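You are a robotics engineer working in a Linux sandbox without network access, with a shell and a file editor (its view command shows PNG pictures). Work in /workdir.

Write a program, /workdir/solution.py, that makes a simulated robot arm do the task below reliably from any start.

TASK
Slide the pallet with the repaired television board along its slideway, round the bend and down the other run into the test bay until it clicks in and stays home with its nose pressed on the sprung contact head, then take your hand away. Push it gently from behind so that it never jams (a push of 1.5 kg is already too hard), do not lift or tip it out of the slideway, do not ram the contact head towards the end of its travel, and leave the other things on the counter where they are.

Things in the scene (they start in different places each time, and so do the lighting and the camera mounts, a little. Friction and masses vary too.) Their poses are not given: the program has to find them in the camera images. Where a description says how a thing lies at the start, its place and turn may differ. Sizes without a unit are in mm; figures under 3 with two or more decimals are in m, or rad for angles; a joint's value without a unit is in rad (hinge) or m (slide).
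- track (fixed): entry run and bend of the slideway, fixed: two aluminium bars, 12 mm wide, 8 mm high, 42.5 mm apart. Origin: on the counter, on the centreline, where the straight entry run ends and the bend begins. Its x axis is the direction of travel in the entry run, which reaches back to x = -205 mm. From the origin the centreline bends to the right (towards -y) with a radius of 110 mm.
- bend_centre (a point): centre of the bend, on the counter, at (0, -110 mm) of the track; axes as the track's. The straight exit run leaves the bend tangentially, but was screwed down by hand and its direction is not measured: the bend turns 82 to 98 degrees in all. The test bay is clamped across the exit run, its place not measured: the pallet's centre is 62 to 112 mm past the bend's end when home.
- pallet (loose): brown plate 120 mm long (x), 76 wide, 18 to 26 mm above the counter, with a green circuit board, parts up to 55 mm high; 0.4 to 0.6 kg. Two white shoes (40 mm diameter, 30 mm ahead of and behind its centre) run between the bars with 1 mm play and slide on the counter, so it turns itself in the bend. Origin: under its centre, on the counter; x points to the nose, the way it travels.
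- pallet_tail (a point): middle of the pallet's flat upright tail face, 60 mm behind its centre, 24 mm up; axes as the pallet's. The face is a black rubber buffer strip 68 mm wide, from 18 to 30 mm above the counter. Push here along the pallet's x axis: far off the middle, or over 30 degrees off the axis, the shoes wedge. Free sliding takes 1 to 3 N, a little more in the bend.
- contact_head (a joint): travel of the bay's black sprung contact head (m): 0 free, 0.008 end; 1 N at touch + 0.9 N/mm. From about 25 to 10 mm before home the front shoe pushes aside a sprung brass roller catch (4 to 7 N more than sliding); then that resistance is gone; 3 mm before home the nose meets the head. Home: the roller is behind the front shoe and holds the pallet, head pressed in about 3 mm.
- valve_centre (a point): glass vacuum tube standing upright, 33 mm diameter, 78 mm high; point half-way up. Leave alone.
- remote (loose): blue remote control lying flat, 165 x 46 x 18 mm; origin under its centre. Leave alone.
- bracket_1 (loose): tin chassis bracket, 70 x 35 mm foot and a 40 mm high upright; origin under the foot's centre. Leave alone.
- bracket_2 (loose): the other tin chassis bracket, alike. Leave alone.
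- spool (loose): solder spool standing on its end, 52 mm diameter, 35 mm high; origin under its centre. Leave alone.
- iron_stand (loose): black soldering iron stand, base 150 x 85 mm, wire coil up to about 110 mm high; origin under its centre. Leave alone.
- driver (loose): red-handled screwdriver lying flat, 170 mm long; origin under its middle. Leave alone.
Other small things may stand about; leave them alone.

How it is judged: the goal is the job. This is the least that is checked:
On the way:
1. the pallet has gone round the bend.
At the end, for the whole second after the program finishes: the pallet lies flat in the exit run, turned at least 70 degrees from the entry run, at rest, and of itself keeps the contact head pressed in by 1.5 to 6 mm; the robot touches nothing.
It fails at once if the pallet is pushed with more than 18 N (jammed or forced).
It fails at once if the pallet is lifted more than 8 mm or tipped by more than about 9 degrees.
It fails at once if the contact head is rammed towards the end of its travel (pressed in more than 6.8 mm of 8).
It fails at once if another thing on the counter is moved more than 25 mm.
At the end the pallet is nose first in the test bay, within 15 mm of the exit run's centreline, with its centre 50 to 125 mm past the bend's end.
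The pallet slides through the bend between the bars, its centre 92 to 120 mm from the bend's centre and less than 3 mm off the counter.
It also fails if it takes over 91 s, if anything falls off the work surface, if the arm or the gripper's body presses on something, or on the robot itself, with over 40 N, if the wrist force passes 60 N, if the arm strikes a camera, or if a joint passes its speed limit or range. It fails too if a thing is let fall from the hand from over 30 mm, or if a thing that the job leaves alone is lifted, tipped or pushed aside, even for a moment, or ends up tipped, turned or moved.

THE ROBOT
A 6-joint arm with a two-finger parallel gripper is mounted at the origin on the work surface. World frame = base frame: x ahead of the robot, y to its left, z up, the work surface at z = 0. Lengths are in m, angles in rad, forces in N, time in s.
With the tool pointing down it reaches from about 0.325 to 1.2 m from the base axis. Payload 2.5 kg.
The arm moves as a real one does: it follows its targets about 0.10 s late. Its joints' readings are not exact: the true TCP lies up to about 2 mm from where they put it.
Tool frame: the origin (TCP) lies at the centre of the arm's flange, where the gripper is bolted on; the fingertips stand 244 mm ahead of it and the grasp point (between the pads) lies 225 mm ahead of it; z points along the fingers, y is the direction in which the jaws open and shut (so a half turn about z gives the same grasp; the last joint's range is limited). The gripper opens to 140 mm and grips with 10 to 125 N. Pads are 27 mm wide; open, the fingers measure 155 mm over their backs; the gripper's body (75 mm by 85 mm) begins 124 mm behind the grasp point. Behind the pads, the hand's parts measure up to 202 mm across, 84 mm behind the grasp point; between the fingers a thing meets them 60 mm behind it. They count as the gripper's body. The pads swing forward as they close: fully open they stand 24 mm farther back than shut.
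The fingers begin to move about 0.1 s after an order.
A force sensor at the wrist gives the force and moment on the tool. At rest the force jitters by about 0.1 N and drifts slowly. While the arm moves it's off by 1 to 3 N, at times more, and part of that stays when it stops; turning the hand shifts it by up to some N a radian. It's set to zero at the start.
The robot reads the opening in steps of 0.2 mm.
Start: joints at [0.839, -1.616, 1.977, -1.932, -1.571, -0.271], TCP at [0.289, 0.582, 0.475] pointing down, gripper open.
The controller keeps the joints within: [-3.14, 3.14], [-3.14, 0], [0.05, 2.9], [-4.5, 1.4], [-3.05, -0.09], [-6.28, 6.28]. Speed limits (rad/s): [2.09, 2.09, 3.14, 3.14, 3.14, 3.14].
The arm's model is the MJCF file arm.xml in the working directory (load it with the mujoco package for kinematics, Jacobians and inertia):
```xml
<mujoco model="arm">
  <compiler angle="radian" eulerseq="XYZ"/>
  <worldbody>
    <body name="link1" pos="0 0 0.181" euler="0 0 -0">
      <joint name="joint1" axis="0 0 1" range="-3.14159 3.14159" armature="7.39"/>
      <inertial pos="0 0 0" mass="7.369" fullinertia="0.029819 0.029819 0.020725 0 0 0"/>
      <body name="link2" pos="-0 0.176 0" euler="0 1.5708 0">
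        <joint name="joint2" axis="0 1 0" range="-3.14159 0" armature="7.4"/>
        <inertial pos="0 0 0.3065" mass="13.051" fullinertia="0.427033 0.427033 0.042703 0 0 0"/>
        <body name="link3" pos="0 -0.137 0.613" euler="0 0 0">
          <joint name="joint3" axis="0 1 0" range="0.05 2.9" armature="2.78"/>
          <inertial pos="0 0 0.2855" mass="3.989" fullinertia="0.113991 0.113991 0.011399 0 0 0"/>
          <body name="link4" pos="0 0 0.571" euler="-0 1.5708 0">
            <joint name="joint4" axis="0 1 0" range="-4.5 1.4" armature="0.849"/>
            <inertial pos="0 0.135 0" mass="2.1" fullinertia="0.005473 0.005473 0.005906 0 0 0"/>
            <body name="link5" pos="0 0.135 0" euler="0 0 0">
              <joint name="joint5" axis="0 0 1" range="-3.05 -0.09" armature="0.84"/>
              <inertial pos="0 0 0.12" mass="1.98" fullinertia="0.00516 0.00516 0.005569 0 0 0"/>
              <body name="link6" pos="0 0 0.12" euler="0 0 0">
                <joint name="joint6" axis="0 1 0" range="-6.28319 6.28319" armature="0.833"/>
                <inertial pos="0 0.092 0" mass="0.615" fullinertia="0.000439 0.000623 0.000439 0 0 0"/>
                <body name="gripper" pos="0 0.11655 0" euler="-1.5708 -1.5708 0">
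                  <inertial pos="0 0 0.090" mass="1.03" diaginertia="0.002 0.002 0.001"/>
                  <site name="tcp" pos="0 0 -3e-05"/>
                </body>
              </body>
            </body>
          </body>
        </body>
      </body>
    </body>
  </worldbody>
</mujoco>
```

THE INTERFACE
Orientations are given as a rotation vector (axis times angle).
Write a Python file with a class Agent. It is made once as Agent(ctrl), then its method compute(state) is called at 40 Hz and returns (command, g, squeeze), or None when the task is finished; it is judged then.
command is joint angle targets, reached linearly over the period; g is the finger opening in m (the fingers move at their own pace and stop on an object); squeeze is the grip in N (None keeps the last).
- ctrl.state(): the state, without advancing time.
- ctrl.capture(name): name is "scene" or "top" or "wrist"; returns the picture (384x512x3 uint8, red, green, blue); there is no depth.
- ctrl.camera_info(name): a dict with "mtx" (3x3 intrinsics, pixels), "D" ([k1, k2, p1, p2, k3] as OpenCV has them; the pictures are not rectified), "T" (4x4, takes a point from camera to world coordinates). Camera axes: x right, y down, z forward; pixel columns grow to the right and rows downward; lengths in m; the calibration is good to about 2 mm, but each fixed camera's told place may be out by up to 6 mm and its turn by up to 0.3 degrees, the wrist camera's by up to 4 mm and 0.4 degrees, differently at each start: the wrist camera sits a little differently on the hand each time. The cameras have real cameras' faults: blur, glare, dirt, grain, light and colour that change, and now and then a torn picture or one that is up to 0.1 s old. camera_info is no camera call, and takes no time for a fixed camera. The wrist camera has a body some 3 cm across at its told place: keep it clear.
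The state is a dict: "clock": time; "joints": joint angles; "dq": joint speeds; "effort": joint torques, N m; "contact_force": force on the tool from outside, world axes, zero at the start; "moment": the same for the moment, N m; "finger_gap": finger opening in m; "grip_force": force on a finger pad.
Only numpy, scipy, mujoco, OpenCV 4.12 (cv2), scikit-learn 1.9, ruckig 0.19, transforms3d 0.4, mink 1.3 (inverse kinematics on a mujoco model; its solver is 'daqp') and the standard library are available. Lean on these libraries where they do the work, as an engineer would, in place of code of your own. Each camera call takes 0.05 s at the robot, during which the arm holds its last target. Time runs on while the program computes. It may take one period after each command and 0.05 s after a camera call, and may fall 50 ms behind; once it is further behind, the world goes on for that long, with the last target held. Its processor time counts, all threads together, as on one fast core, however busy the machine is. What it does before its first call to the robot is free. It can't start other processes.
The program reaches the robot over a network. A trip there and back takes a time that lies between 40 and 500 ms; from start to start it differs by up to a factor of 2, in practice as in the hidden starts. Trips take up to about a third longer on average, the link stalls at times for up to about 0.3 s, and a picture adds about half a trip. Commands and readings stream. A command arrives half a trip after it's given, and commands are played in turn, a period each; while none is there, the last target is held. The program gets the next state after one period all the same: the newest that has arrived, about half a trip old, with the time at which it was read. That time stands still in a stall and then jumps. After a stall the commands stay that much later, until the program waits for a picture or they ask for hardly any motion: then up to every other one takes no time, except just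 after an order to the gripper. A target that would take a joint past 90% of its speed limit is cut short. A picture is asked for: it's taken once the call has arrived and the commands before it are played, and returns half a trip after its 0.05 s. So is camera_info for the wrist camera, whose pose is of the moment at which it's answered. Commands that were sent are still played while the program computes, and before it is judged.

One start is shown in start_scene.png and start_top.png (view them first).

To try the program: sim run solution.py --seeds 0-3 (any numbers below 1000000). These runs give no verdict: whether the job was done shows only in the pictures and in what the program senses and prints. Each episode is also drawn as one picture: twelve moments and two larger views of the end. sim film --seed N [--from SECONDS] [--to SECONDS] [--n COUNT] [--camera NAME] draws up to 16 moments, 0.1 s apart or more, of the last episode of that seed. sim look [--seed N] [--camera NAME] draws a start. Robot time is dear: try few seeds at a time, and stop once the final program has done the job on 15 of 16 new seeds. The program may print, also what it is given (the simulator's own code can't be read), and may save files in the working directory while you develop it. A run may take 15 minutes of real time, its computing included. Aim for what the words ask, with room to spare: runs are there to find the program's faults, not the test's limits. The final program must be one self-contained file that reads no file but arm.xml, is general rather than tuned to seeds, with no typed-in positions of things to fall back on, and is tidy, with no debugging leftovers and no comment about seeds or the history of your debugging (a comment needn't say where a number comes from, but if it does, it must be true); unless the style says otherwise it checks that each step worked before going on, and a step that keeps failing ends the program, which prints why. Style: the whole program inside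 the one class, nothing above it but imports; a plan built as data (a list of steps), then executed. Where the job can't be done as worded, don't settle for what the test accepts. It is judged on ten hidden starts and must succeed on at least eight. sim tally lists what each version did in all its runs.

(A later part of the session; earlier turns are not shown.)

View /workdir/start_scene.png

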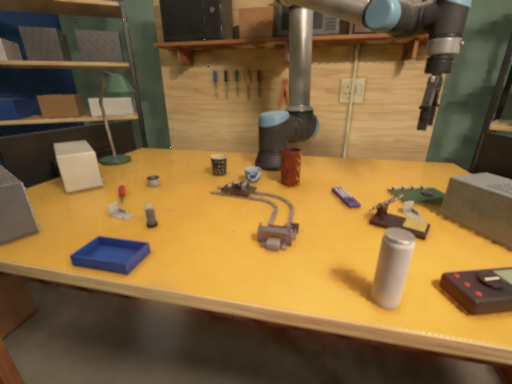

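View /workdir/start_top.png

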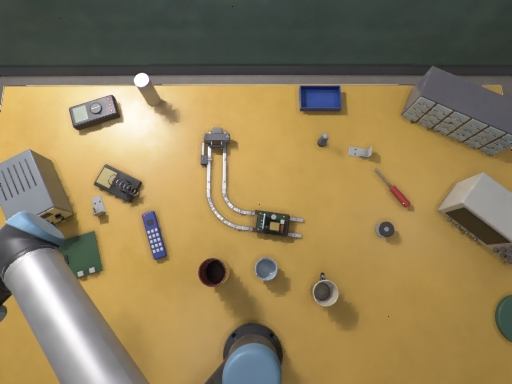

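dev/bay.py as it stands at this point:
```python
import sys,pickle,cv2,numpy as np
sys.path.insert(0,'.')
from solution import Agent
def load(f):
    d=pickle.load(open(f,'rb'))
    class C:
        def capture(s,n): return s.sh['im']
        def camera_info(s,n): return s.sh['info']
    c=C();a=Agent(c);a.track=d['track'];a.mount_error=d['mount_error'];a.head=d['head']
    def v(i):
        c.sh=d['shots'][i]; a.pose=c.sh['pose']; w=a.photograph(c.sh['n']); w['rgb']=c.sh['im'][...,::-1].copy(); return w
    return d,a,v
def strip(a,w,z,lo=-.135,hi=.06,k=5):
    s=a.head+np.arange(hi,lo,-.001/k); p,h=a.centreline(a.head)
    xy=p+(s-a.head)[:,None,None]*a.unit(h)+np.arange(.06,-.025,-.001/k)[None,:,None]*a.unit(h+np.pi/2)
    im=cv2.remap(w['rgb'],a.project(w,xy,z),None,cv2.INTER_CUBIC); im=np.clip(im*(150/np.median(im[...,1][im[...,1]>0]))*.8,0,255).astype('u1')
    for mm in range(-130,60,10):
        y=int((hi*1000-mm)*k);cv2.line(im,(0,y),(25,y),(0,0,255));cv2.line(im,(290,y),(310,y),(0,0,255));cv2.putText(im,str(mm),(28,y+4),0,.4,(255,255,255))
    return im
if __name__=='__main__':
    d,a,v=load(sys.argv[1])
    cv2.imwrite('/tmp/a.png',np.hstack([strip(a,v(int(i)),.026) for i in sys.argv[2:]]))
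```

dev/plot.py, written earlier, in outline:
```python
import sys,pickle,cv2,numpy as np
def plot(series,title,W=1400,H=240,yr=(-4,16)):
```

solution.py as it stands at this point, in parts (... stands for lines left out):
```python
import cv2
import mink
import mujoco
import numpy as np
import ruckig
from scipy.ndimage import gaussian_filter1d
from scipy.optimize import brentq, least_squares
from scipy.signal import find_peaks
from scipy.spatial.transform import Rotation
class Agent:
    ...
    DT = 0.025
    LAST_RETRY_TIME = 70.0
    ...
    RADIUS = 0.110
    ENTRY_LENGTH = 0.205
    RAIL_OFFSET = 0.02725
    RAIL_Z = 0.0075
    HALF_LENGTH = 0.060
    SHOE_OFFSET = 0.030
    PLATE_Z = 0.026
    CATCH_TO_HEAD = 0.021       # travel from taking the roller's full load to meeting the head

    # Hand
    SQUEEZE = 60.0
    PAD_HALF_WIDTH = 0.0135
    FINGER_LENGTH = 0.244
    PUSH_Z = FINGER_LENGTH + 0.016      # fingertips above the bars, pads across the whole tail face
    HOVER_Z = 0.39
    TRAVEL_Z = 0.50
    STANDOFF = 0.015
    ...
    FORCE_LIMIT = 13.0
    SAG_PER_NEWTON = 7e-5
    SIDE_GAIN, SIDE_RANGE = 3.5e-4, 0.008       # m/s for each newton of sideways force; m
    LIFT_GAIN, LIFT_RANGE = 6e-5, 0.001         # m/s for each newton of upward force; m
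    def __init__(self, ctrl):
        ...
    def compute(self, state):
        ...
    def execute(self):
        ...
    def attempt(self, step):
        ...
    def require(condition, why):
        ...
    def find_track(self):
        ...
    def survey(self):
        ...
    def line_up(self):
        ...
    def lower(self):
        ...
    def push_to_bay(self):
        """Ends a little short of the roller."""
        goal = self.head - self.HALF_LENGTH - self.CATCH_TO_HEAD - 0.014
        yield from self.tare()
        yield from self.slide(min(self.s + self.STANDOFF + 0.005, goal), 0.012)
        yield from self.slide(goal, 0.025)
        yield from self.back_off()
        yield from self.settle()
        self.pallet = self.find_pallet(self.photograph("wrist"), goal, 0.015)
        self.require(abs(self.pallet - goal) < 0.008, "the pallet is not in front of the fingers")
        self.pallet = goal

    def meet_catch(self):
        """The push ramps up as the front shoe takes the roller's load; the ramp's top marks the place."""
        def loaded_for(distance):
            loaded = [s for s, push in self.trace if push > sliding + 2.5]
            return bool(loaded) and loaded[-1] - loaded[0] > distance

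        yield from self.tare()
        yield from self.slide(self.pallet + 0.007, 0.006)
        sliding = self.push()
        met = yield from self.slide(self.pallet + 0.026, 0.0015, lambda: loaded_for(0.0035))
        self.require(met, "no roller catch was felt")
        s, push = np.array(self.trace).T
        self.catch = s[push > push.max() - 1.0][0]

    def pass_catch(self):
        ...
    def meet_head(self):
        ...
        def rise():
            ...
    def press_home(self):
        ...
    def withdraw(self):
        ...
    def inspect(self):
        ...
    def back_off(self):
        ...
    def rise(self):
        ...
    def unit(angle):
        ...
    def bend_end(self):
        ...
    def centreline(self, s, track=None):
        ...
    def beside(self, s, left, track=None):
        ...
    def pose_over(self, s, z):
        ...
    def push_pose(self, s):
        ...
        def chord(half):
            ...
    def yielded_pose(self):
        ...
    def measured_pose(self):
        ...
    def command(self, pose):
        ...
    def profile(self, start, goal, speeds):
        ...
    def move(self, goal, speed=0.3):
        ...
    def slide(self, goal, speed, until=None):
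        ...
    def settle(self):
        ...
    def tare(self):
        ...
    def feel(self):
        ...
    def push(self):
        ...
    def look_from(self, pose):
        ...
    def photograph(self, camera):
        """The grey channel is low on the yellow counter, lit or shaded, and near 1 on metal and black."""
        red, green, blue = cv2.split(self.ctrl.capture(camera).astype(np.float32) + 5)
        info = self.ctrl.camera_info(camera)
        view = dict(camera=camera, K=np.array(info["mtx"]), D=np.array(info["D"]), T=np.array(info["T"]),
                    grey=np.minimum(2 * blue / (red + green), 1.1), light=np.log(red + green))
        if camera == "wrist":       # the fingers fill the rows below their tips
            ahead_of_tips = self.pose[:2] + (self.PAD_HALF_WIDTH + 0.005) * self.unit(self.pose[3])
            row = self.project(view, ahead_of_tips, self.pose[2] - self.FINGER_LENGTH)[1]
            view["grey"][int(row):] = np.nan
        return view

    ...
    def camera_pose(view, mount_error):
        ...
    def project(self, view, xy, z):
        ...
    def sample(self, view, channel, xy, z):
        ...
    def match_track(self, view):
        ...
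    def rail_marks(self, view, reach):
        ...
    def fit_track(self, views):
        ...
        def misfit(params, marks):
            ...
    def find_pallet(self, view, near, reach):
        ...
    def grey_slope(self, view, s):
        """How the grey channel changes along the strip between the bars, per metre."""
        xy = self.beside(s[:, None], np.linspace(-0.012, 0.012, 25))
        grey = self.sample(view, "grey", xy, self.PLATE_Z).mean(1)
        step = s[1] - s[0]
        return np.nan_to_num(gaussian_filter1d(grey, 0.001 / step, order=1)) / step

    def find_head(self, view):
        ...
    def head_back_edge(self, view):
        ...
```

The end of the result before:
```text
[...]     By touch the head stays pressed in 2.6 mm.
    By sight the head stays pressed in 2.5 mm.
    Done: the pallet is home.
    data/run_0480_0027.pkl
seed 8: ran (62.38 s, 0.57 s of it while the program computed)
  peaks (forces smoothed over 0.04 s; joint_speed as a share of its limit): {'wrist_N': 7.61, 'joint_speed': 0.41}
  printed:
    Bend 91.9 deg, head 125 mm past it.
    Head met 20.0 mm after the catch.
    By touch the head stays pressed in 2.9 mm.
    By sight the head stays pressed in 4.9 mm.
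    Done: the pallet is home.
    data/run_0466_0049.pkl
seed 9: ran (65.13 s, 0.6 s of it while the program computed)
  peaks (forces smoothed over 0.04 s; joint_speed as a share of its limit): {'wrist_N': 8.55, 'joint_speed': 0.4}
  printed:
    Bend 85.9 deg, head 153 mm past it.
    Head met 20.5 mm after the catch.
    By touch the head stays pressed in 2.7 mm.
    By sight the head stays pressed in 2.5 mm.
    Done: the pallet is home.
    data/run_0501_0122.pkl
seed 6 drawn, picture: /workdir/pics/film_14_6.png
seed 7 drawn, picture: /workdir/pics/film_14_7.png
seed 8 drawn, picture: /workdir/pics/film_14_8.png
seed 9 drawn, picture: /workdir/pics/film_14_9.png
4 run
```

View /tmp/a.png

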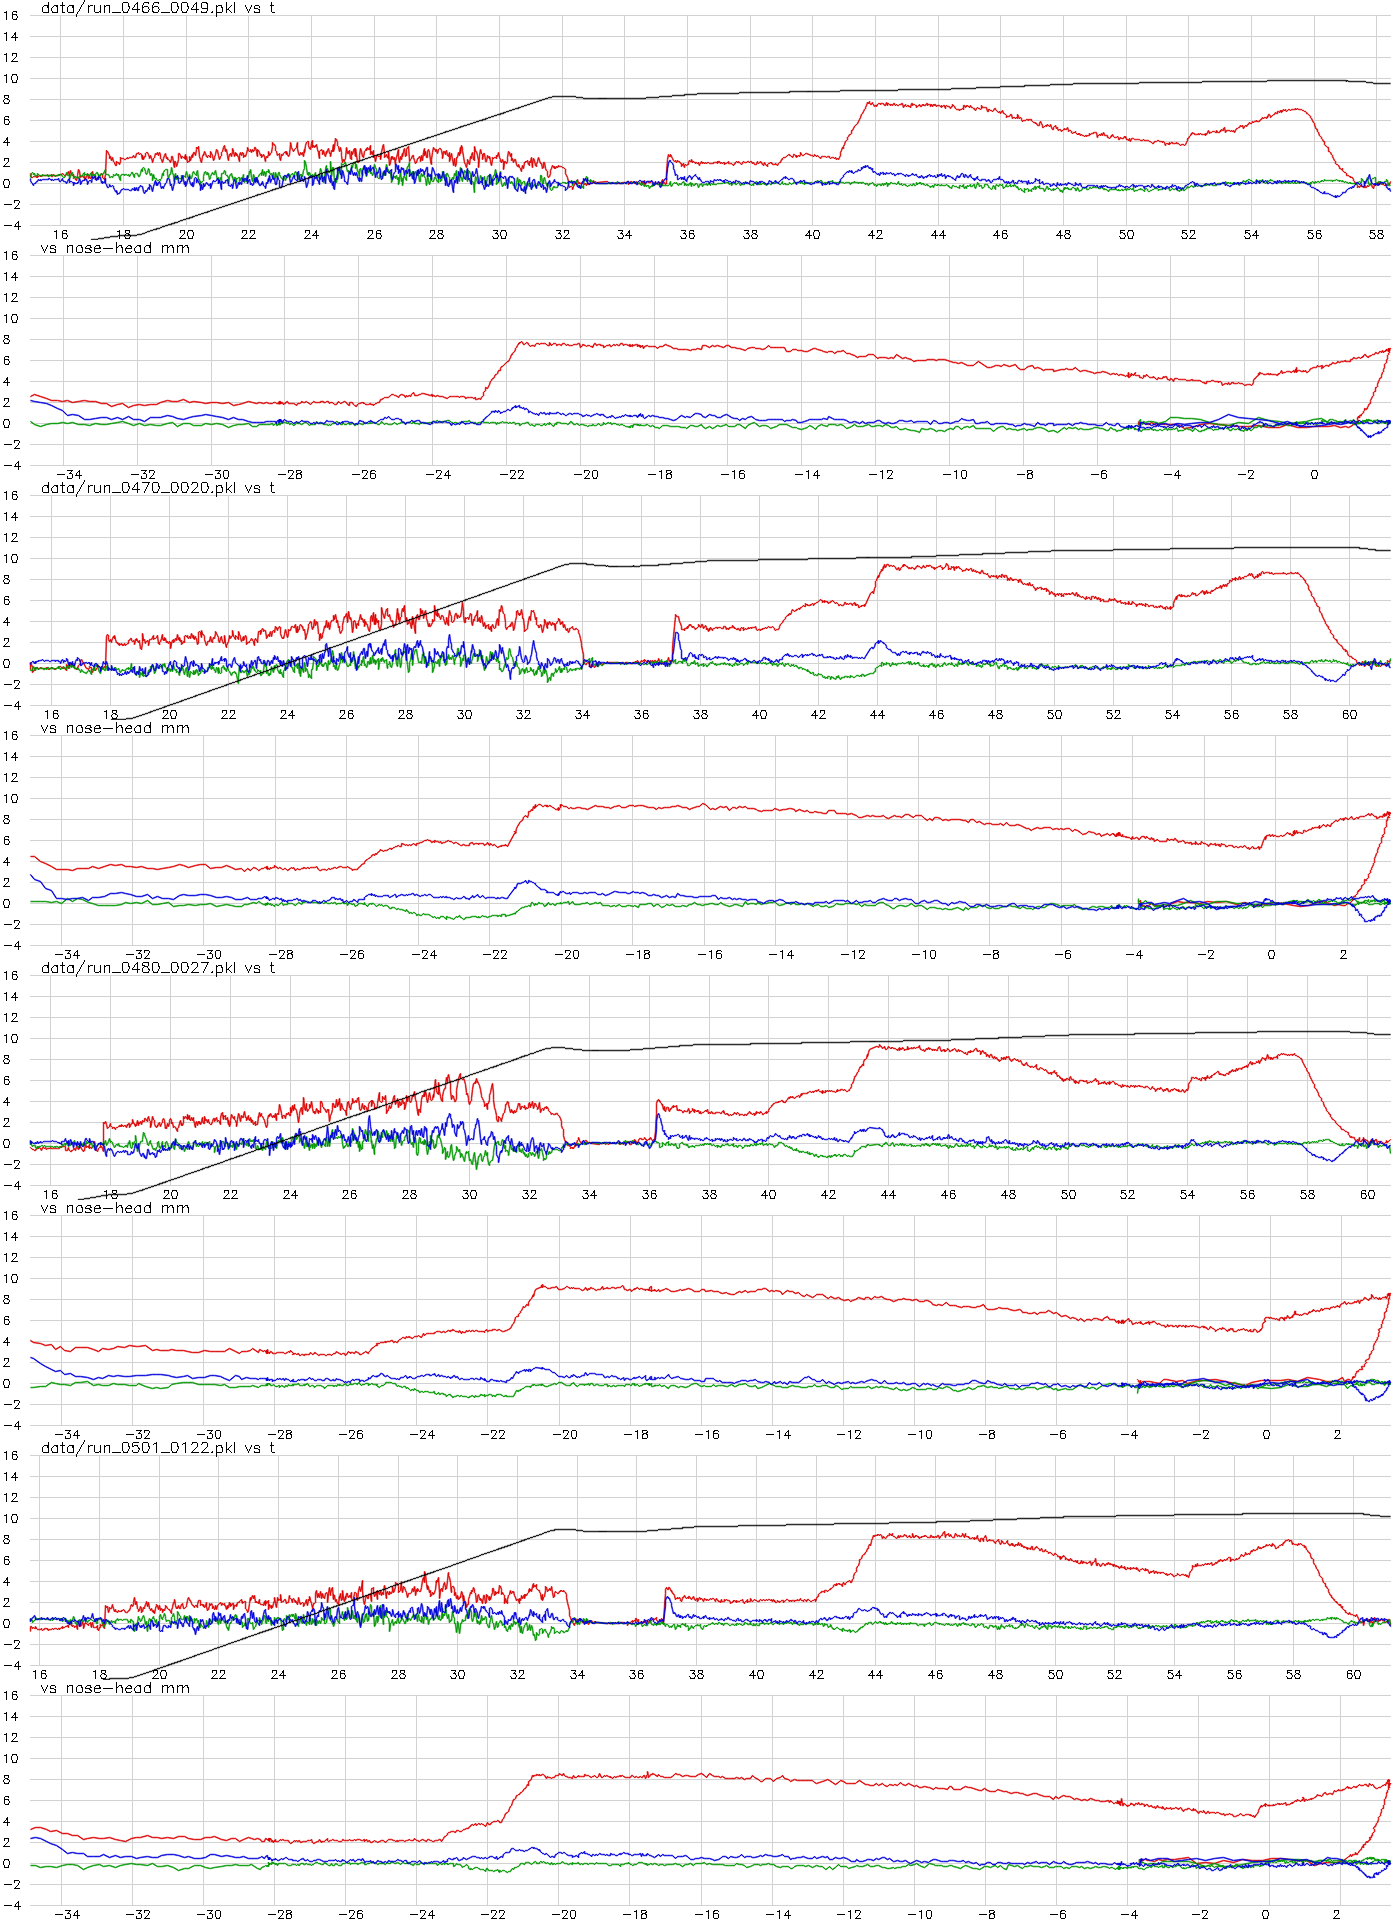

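```bash
cd /workdir; cat > dev/chk.py <<'E'
import sys; sys.path.insert(0,'dev')
from bay import *
from plot import plot
from scipy.ndimage import gaussian_filter1d
rows=[]
for f in sys.argv[1:]:
    d,a,v=load(f); w0,w1=v(1),v(len(d['shots'])-1)
    s=a.head+np.arange(-.015,.03,.0001); xy=a.beside(s[:,None],np.linspace(-.012,.012,25)); x=(s-a.head)*1000
    g=[a.sample(w,'grey',xy,.026).mean(1)*12 for w in (w0,w1)]; l=[a.sample(w,'light',xy,.026).mean(1)*3-14 for w in (w0,w1)]
    rows.append(np.hstack([strip(a,w0,.026,-.015,.033)[:240,150:],strip(a,w1,.026,-.015,.033)[:240,150:],plot([(x,g[0],(0,0,255)),(x,g[1],(255,0,0)),(x,l[0],(0,150,255)),(x,l[1],(255,200,0))],f,W=900)]))
    sl=a.grey_slope(w0,a.bend_end()+np.arange(.105,.185,.0002)); i=int((a.head-a.bend_end()-.105)/.0002)
    print(f,'head slope',sl[i-2:i+3].max().round(),sl.max().round(),sl[:i-25].max().round(),(w1['T']-w0['T'])[:3,3]*1000)
cv2.imwrite('/tmp/a.png',np.vstack(rows))
E
python dev/chk.py data/run* old/run*
```

View /tmp/a.png

```text
data/run_0466_0049.pkl head slope 90.0 113.0 13.0 [4.68853637e-04 7.63639247e-05 2.92150858e-03]
data/run_0470_0020.pkl head slope 83.0 83.0 7.0 [ 0.00089373 -0.00018036 -0.00014763]
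data/run_0480_0027.pkl head slope 100.0 100.0 12.0 [ 1.03264499e-03  6.65213100e-05 -5.60193539e-04]
data/run_0501_0122.pkl head slope 92.0 92.0 11.0 [ 0.00054931  0.0005203  -0.00067234]
old/run_0464_0043.pkl head slope 98.0 110.0 6.0 [ 0.00308534 -0.00075137 -0.00413667]
old/run_0470_0018.pkl head slope 83.0 83.0 7.0 [ 0.00089156 -0.00022573 -0.00014031]
old/run_0480_0130.pkl head slope 102.0 102.0 17.0 [ 0.00075655 -0.0008078   0.00200761]
old/run_0484_0047.pkl head slope 86.0 86.0 4.0 [ 0.00210585 -0.001688    0.00508228]
```

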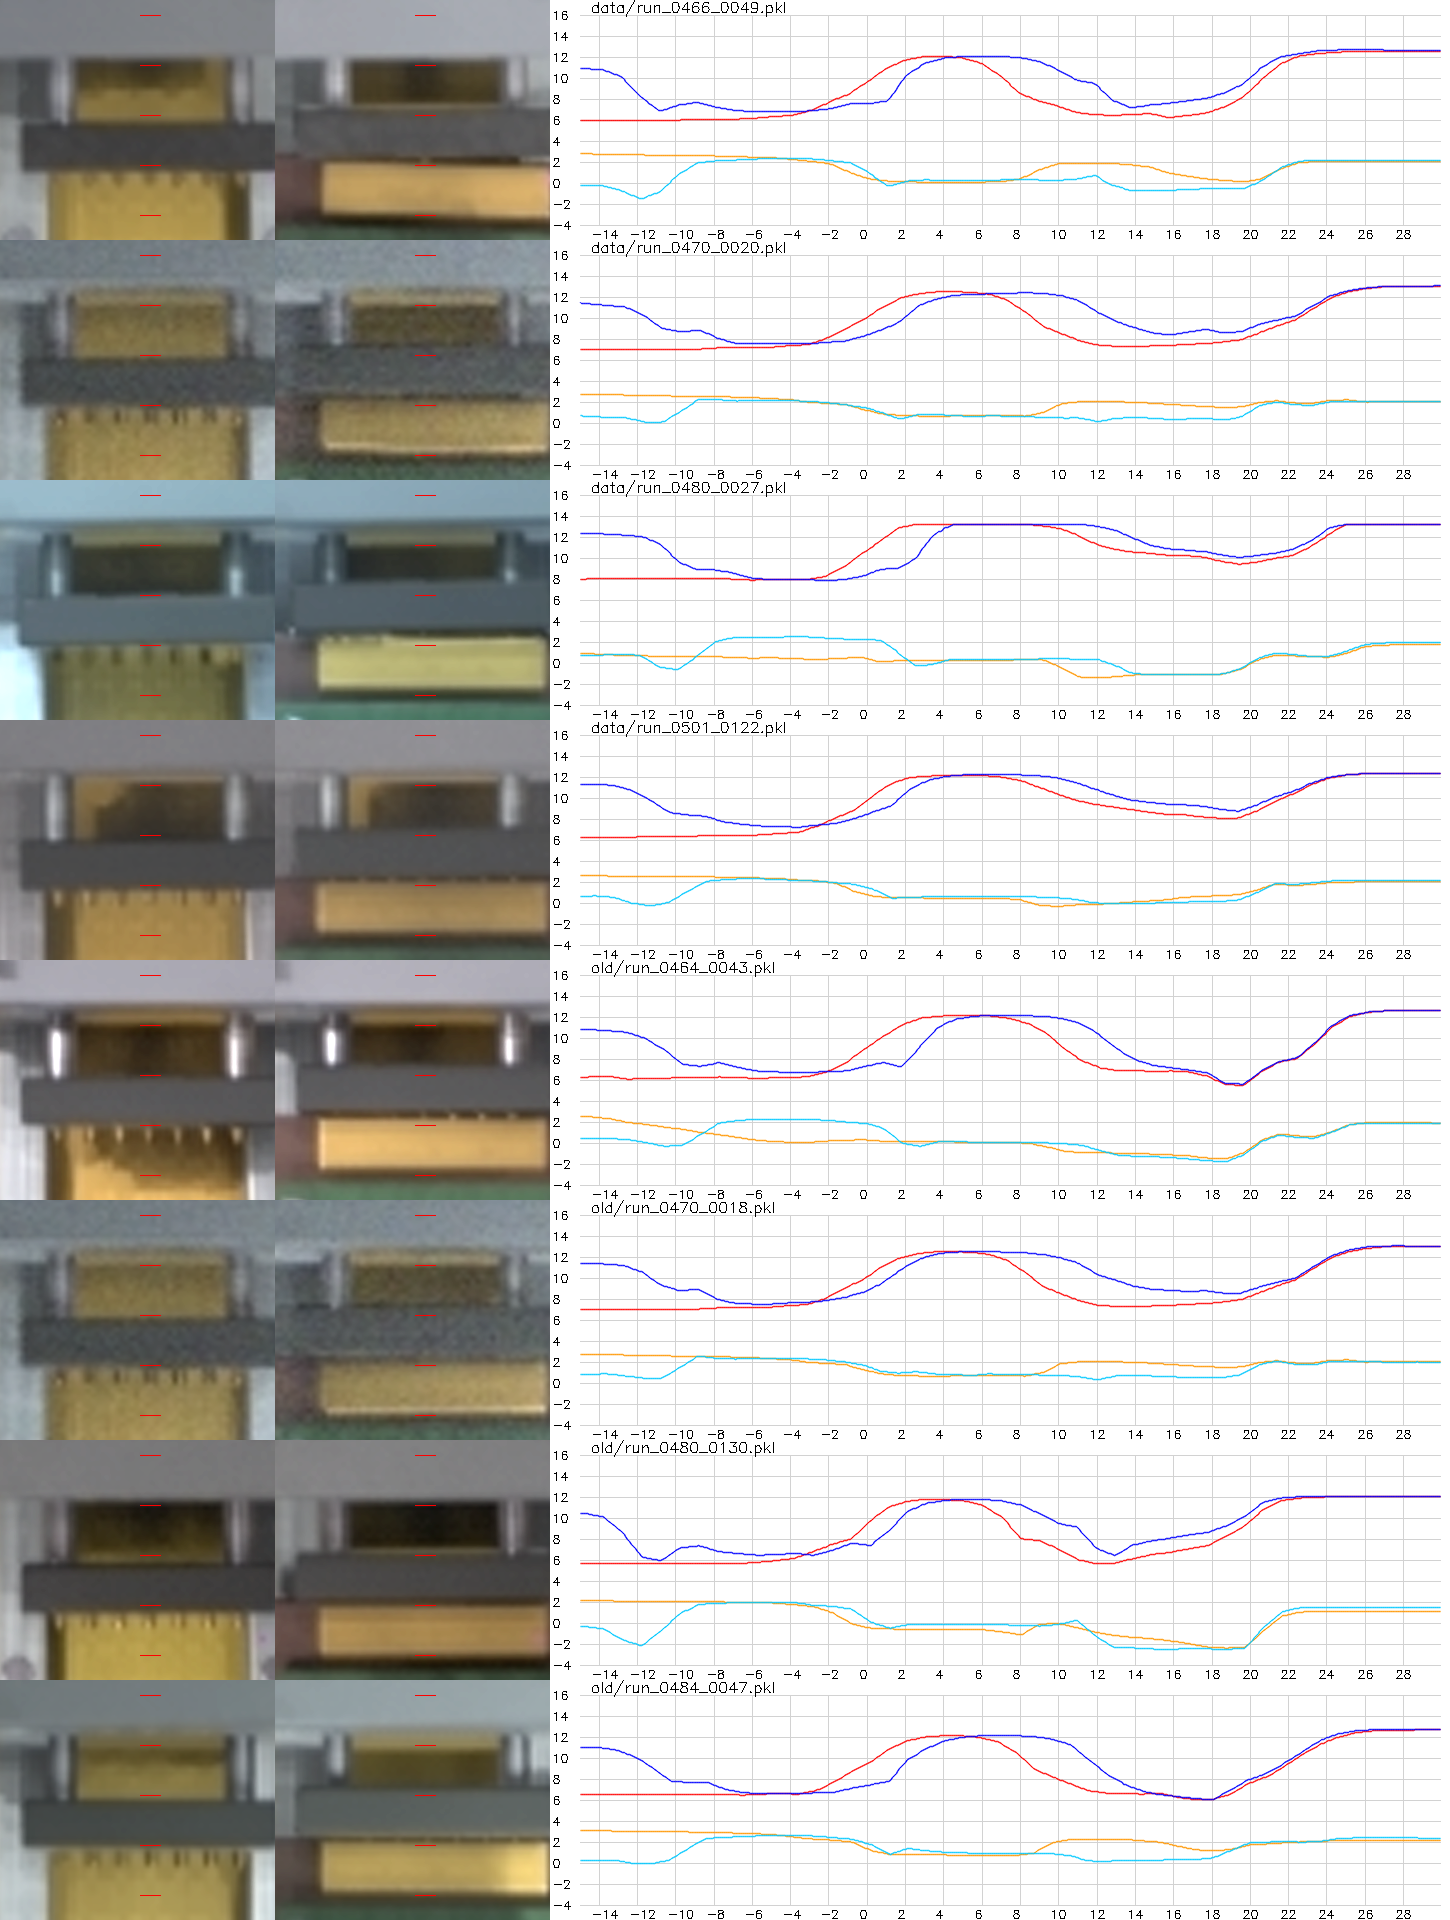

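```bash
cd /workdir; python - <<'E'
s=open('solution.py').read()
for a,b in [("push > sliding + 2.5","push > sliding + 3.2"),("loaded_for(0.0035)","loaded_for(0.0045)"),("self.pallet + 0.026","self.pallet + 0.028"),
 ("CATCH_TO_HEAD = 0.021       #","CATCH_TO_HEAD = 0.0205      #"),("self.CATCH_TO_HEAD - 0.014","self.CATCH_TO_HEAD - 0.0145"),("(red + green), 1.1)","(red + green), 1.4)"),("gaussian_filter1d(grey, 0.001 / step","gaussian_filter1d(grey, 0.0016 / step")]:
    assert s.count(a)==1,a; s=s.replace(a,b)
open('solution.py','w').write(s)
E
cat > dev/chk2.py <<'E'
import sys; sys.path.insert(0,'dev')
from bay import *
for f in sys.argv[1:]:
    d,a,v=load(f); w0,w1=v(1),v(len(d['shots'])-1); print(f,round((a.find_head(w0)-a.head)*1e3,1),round((a.head_back_edge(w1)-a.head_back_edge(w0))*1e3,1))
E
python dev/chk2.py data/run* old/run*; sim run solution.py --seeds 100-107
```

```text
data/run_0466_0049.pkl -0.2 4.0
data/run_0470_0020.pkl -0.2 3.5
data/run_0480_0027.pkl 0.0 2.3
data/run_0501_0122.pkl -0.2 2.3
old/run_0464_0043.pkl 0.0 2.6
old/run_0470_0018.pkl -0.2 3.2
old/run_0480_0130.pkl -0.2 2.8
old/run_0484_0047.pkl -0.2 3.5
seed 100: ran (64.44 s, 0.53 s of it while the program computed)
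  peaks (forces smoothed over 0.04 s; joint_speed as a share of its limit): {'wrist_N': 9.01, 'joint_speed': 0.4}
  printed:
    Bend 89.6 deg, head 134 mm past it.
    Head met 20.5 mm after the catch.
    By touch the head stays pressed in 2.6 mm.
    By sight the head stays pressed in 3.8 mm.
    Done: the pallet is home.
seed 101: ran (64.78 s, 0.53 s of it while the program computed)
  peaks (forces smoothed over 0.04 s; joint_speed as a share of its limit): {'wrist_N': 7.16, 'joint_speed': 0.42}
  printed:
    Bend 92.3 deg, head 168 mm past it.
    Head met 20.5 mm after the catch.
    By touch the head stays pressed in 2.7 mm.
    By sight the head stays pressed in 2.4 mm.
    Done: the pallet is home.
seed 102: ran (63.57 s, 0.56 s of it while the program computed)
  peaks (forces smoothed over 0.04 s; joint_speed as a share of its limit): {'wrist_N': 7.25, 'joint_speed': 0.4}
  printed:
    Bend 88.9 deg, head 170 mm past it.
    Head met 20.5 mm after the catch.
    By touch the head stays pressed in 2.6 mm.
    By sight the head stays pressed in 2.2 mm.
    Done: the pallet is home.
seed 103: ran (64.65 s, 0.52 s of it while the program computed)
  peaks (forces smoothed over 0.04 s; joint_speed as a share of its limit): {'wrist_N': 7.21, 'joint_speed': 0.42}
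  printed:
    Bend 87.7 deg, head 154 mm past it.
    Head met 20.6 mm after the catch.
    By touch the head stays pressed in 2.6 mm.
    By sight the head stays pressed in 2.9 mm.
    Done: the pallet is home.
seed 104: ran (63.22 s, 0.42 s of it while the program computed)
  peaks (forces smoothed over 0.04 s; joint_speed as a share of its limit): {'wrist_N': 8.35, 'joint_speed': 0.4}
  printed:
    Bend 90.9 deg, head 133 mm past it.
    Head met 20.5 mm after the catch.
    By touch the head stays pressed in 2.7 mm.
    By sight the head stays pressed in 2.9 mm.
    Done: the pallet is home.
seed 105: ran (68.98 s, 0.53 s of it while the program computed)
  peaks (forces smoothed over 0.04 s; joint_speed as a share of its limit): {'wrist_N': 9.73, 'joint_speed': 0.4}
  printed:
    Bend 89.5 deg, head 149 mm past it.
    Head met 20.6 mm after the catch.
    By touch the head stays pressed in 2.5 mm.
    By sight the head stays pressed in 2.9 mm.
    Done: the pallet is home.
seed 106: ran (63.1 s, 0.48 s of it while the program computed)
  peaks (forces smoothed over 0.04 s; joint_speed as a share of its limit): {'wrist_N': 8.94, 'joint_speed': 0.4}
  printed:
    Bend 95.3 deg, head 136 mm past it.
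    Head met 20.5 mm after the catch.
    By touch the head stays pressed in 2.7 mm.
    By sight the head stays pressed in 2.1 mm.
    Done: the pallet is home.
seed 107: ran (65.57 s, 0.51 s of it while the program computed)
  peaks (forces smoothed over 0.04 s; joint_speed as a share of its limit): {'wrist_N': 9.26, 'joint_speed': 0.41}
  printed:
    Bend 94.5 deg, head 164 mm past it.
    Head met 20.6 mm after the catch.
    By touch the head stays pressed in 2.7 mm.
    By sight the head stays pressed in 3.9 mm.
    Done: the pallet is home.
seed 100 drawn, picture: /workdir/pics/film_22_100.png
seed 101 drawn, picture: /workdir/pics/film_22_101.png
seed 102 drawn, picture: /workdir/pics/film_22_102.png
seed 103 drawn, picture: /workdir/pics/film_22_103.png
seed 104 drawn, picture: /workdir/pics/film_22_104.png
seed 105 drawn, picture: /workdir/pics/film_22_105.png
seed 106 drawn, picture: /workdir/pics/film_22_106.png
seed 107 drawn, picture: /workdir/pics/film_22_107.png
8 run
```

View /workdir/pics/film_22_105.png

```bash
cd /workdir; sim film --seed 105 --from 14 --to 36 --n 12 --camera top; cat solution.py | sed -n 1,215p
```

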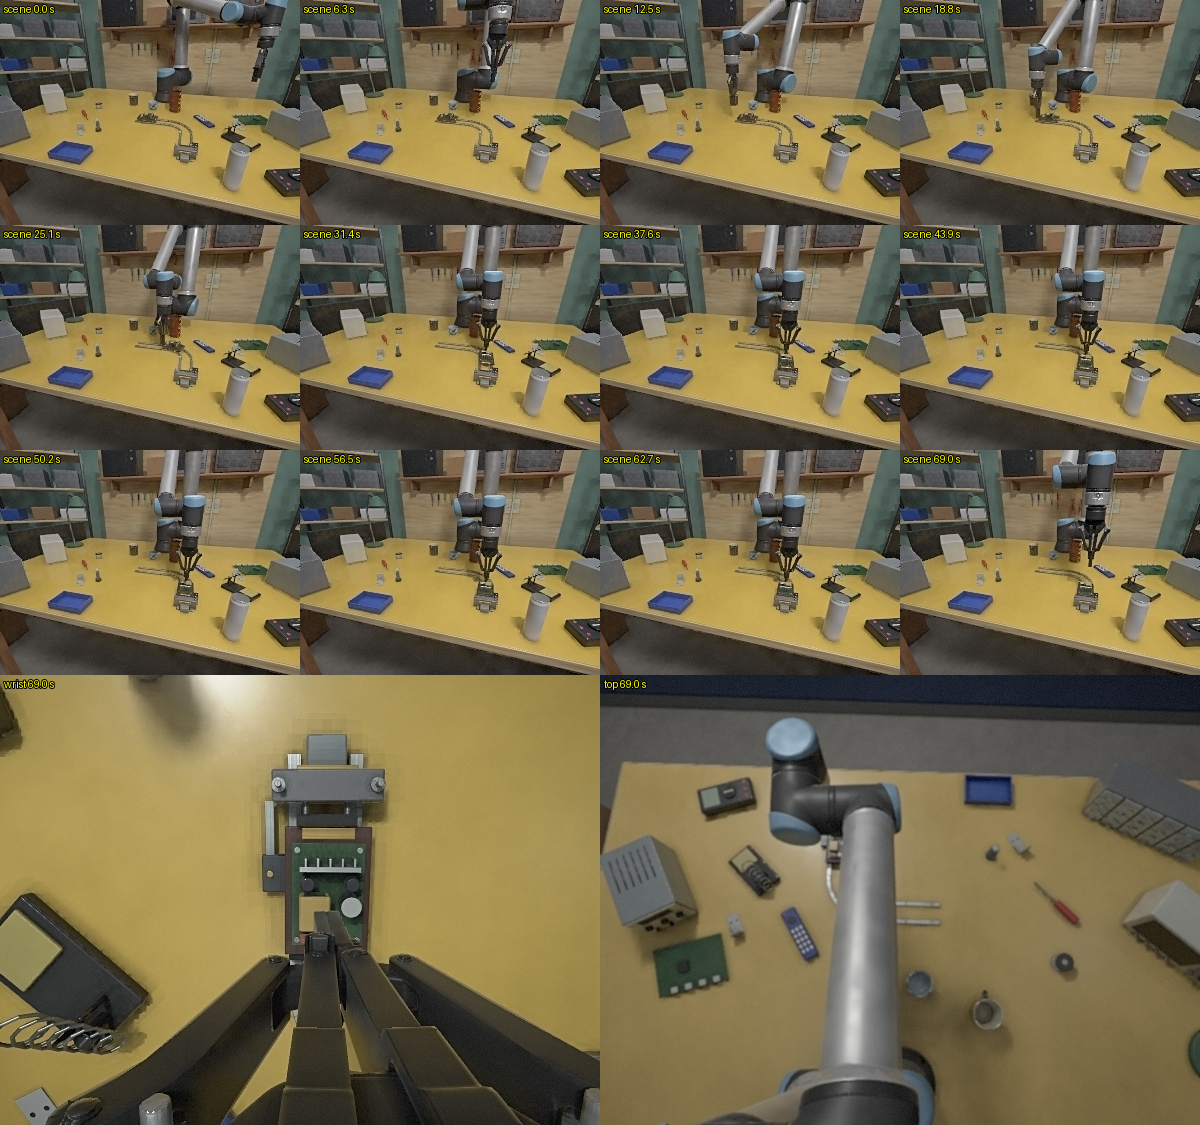

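```text
picture: /workdir/pics/part_0_105.png
import cv2
import mink
import mujoco
import numpy as np
import ruckig
from scipy.ndimage import gaussian_filter1d
from scipy.optimize import brentq, least_squares
from scipy.signal import find_peaks
from scipy.spatial.transform import Rotation


class Agent:
    """Pushes the pallet round the slideway and into the test bay with the shut fingers.

    The cameras give the slideway, the pallet and the bay; the last 30 mm are done by touch.
    A hand pose is (x, y, z, yaw) of the TCP with the tool pointing down. The track is
    (x, y, yaw, bend angle), and s is the distance along its centreline from the bend's start.
    A step is a generator of joint targets that raises RuntimeError if its check fails.
    """

    DT = 0.025
    LAST_RETRY_TIME = 70.0

    # Slideway, pallet and bay
    RADIUS = 0.110
    ENTRY_LENGTH = 0.205
    RAIL_OFFSET = 0.02725
    RAIL_Z = 0.0075
    HALF_LENGTH = 0.060
    SHOE_OFFSET = 0.030
    PLATE_Z = 0.026
    CATCH_TO_HEAD = 0.0205      # travel from taking the roller's full load to meeting the head

    # Hand
    SQUEEZE = 60.0
    PAD_HALF_WIDTH = 0.0135
    FINGER_LENGTH = 0.244
    PUSH_Z = FINGER_LENGTH + 0.016      # fingertips above the bars, pads across the whole tail face
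    HOVER_Z = 0.39
    TRAVEL_Z = 0.50
    STANDOFF = 0.015

    # Pushing
    FORCE_LIMIT = 13.0
    SAG_PER_NEWTON = 7e-5
    SIDE_GAIN, SIDE_RANGE = 3.5e-4, 0.008       # m/s for each newton of sideways force; m
    LIFT_GAIN, LIFT_RANGE = 6e-5, 0.001         # m/s for each newton of upward force; m

    def __init__(self, ctrl):
        self.ctrl = ctrl
        self.arm = mink.Configuration(mujoco.MjModel.from_xml_path("arm.xml"))
        self.ik_task = mink.FrameTask("tcp", "site", 1.0, 1.0)
        self.state = self.q = self.pose = None
        self.track = self.bay_view = self.bay_pose = None
        self.mount_error = np.zeros(6)
        self.pallet = self.head = None      # s of the pallet's centre and the head's face, as seen
        self.catch = self.touch = None      # s of the pallet on meeting roller and head, as felt
        self.s = None                       # s of the pallet that the hand's target corresponds to
        self.side = self.lift = 0.0         # how far the fingers have yielded to the left and upward
        self.zero, self.load = np.zeros(3), np.zeros(3)
        self.trace = []                     # (measured s, push) during the last slide
        self.press_depth = 0.0042
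        self.plan = [
            dict(name="find the slideway", run=self.find_track, tries=3),
            dict(name="survey slideway, pallet and bay", run=self.survey, tries=2),
            dict(name="line up over the tail", run=self.line_up, tries=3),
            dict(name="lower the fingers", run=self.lower, tries=2, recover=self.rise),
            dict(name="push round the bend", run=self.push_to_bay, tries=3, recover=self.back_off),
            dict(name="meet the catch", run=self.meet_catch, tries=2, recover=self.back_off),
            dict(name="push past the catch", run=self.pass_catch, tries=2, recover=self.back_off),
            dict(name="meet the head", run=self.meet_head, tries=1),
            dict(name="press home and let go", run=self.press_home, tries=2),
            dict(name="take the hand away", run=self.withdraw, tries=1),
            dict(name="look at the head", run=self.inspect, tries=3),
        ]
        self.targets = self.execute()

    def compute(self, state):
        self.state = state
        q = next(self.targets, None)
        return None if q is None else (q, 0.0, self.SQUEEZE)

    def execute(self):
        self.q = np.array(self.state["joints"])
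        self.pose = self.measured_pose()
        for step in self.plan:
            if not (yield from self.attempt(step)):
                print(f"Stopped: could not {step['name']}.")
                yield from self.withdraw()
                return
        print("Done: the pallet is home.")

    def attempt(self, step):
        for _ in range(step["tries"]):
            try:
                yield from step["run"]()
                return True
            except RuntimeError as why:
                print(f"{step['name']}: {why}")
            if "recover" in step:
                yield from step["recover"]()
            if self.state["clock"] > self.LAST_RETRY_TIME:
                break
        return False

    @staticmethod
    def require(condition, why):
        if not condition:
            raise RuntimeError(why)

    # ------------------------------------------------------------------ steps

    def find_track(self):
        yield from self.move([*self.pose[:2], self.TRAVEL_Z, self.pose[3]])
        view = self.photograph("top")
        self.track = self.match_track(view)
        self.fit_track([view])

    def survey(self):
        """Wrist pictures at different turns of the hand, which also reveal the camera's mounting error."""
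        end = self.bend_end()
        self.bay_pose = self.pose_over(end + 0.085, self.HOVER_Z)
        yield from self.move(self.pose_over(end + 0.085, self.TRAVEL_Z))
        views = []
        for pose in (self.bay_pose, self.pose_over(end - 0.02, 0.52),
                     self.pose_over(-0.05, 0.56), self.pose_over(-0.19, 0.50)):
            views.append((yield from self.look_from(pose)))
        self.fit_track(views)
        self.bay_view = views[0]
        self.head = self.find_head(self.bay_view)
        self.pallet = self.find_pallet(views[-1], -self.ENTRY_LENGTH / 2, 0.08)
        print(f"Bend {np.degrees(self.track[3]):.1f} deg, head {1000 * (self.head - self.bend_end()):.0f} mm past it.")

    def line_up(self):
        """A second, closer look must agree with the first before the fingers go down."""
        self.s = self.pallet - self.STANDOFF
        x, y, _, yaw = self.push_pose(self.s)
        view = yield from self.look_from([x, y, self.HOVER_Z, yaw])
        before, self.pallet = self.pallet, self.find_pallet(view, self.pallet, 0.04)
        self.require(abs(self.pallet - before) < 0.005, "two looks at the pallet disagree")

    def lower(self):
        goal = self.push_pose(self.s)
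        yield from self.move(goal + [0, 0, 0.035, 0])
        yield from self.tare()
        for q in self.move(goal, 0.025):
            yield q
            self.feel()
            self.require(np.linalg.norm(self.load) < 5.0, "the fingers met something on the way down")

    def push_to_bay(self):
        """Ends a little short of the roller."""
        goal = self.head - self.HALF_LENGTH - self.CATCH_TO_HEAD - 0.0145
        yield from self.tare()
        yield from self.slide(min(self.s + self.STANDOFF + 0.005, goal), 0.012)
        yield from self.slide(goal, 0.025)
        yield from self.back_off()
        yield from self.settle()
        self.pallet = self.find_pallet(self.photograph("wrist"), goal, 0.015)
        self.require(abs(self.pallet - goal) < 0.008, "the pallet is not in front of the fingers")
        self.pallet = goal

    def meet_catch(self):
        """The push ramps up as the front shoe takes the roller's load; the ramp's top marks the place."""
        def loaded_for(distance):
            loaded = [s for s, push in self.trace if push > sliding + 3.2]
            return bool(loaded) and loaded[-1] - loaded[0] > distance

        yield from self.tare()
        yield from self.slide(self.pallet + 0.007, 0.006)
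        sliding = self.push()
        met = yield from self.slide(self.pallet + 0.028, 0.0015, lambda: loaded_for(0.0045))
        self.require(met, "no roller catch was felt")
        s, push = np.array(self.trace).T
        self.catch = s[push > push.max() - 1.0][0]

    def pass_catch(self):
        yield from self.slide(self.catch + self.CATCH_TO_HEAD - 0.004, 0.003)
        push = np.array(self.trace)[:, 1]
        self.require(push[-1] < push.max() - 1.0, "the catch's resistance does not ease")

    def meet_head(self):
        """The push keeps falling as the roller passes behind the shoe, then steps up at the head."""
        def rise():
            push = np.array(self.trace)[:, 1]
            return push - np.minimum.accumulate(push)

        met = yield from self.slide(self.catch + self.CATCH_TO_HEAD + 0.003, 0.0012, lambda: rise()[-1] > 1.2)
        self.require(met, "the contact head was not felt")
        self.touch = np.array(self.trace)[rise() < 0.5, 0][-1]
        print(f"Head met {1000 * (self.touch - self.catch):.1f} mm after the catch.")

    def press_home(self):
        """Where the fingers come free on the way back is where the pallet stays of itself."""
        yield from self.slide(self.touch + self.press_depth, 0.0015)
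        self.press_depth += 0.0007      # a second try goes a little deeper
        yield from self.settle()
        free = yield from self.slide(self.touch - 0.002, 0.001, lambda: self.push() < 1.2)
        held = self.trace[-1][0] - self.touch
        self.require(free and held > 0.0018, "the pallet springs back from the head")
        print(f"By touch the head stays pressed in {1000 * held:.1f} mm.")

    def withdraw(self):
        if self.pose[2] < self.PUSH_Z + 0.005:
            yield from self.back_off()
        yield from self.rise()

    def inspect(self):
        view = yield from self.look_from(self.bay_pose)
        pressed = self.head_back_edge(view) - self.head_back_edge(self.bay_view)
        self.require(0.0015 < pressed < 0.006, f"the head looks pressed in {1000 * pressed:.1f} mm")
        print(f"By sight the head stays pressed in {1000 * pressed:.1f} mm.")

    def back_off(self):
        for (self.s,) in self.profile([self.s], [self.s - 0.006], [0.012]):
```

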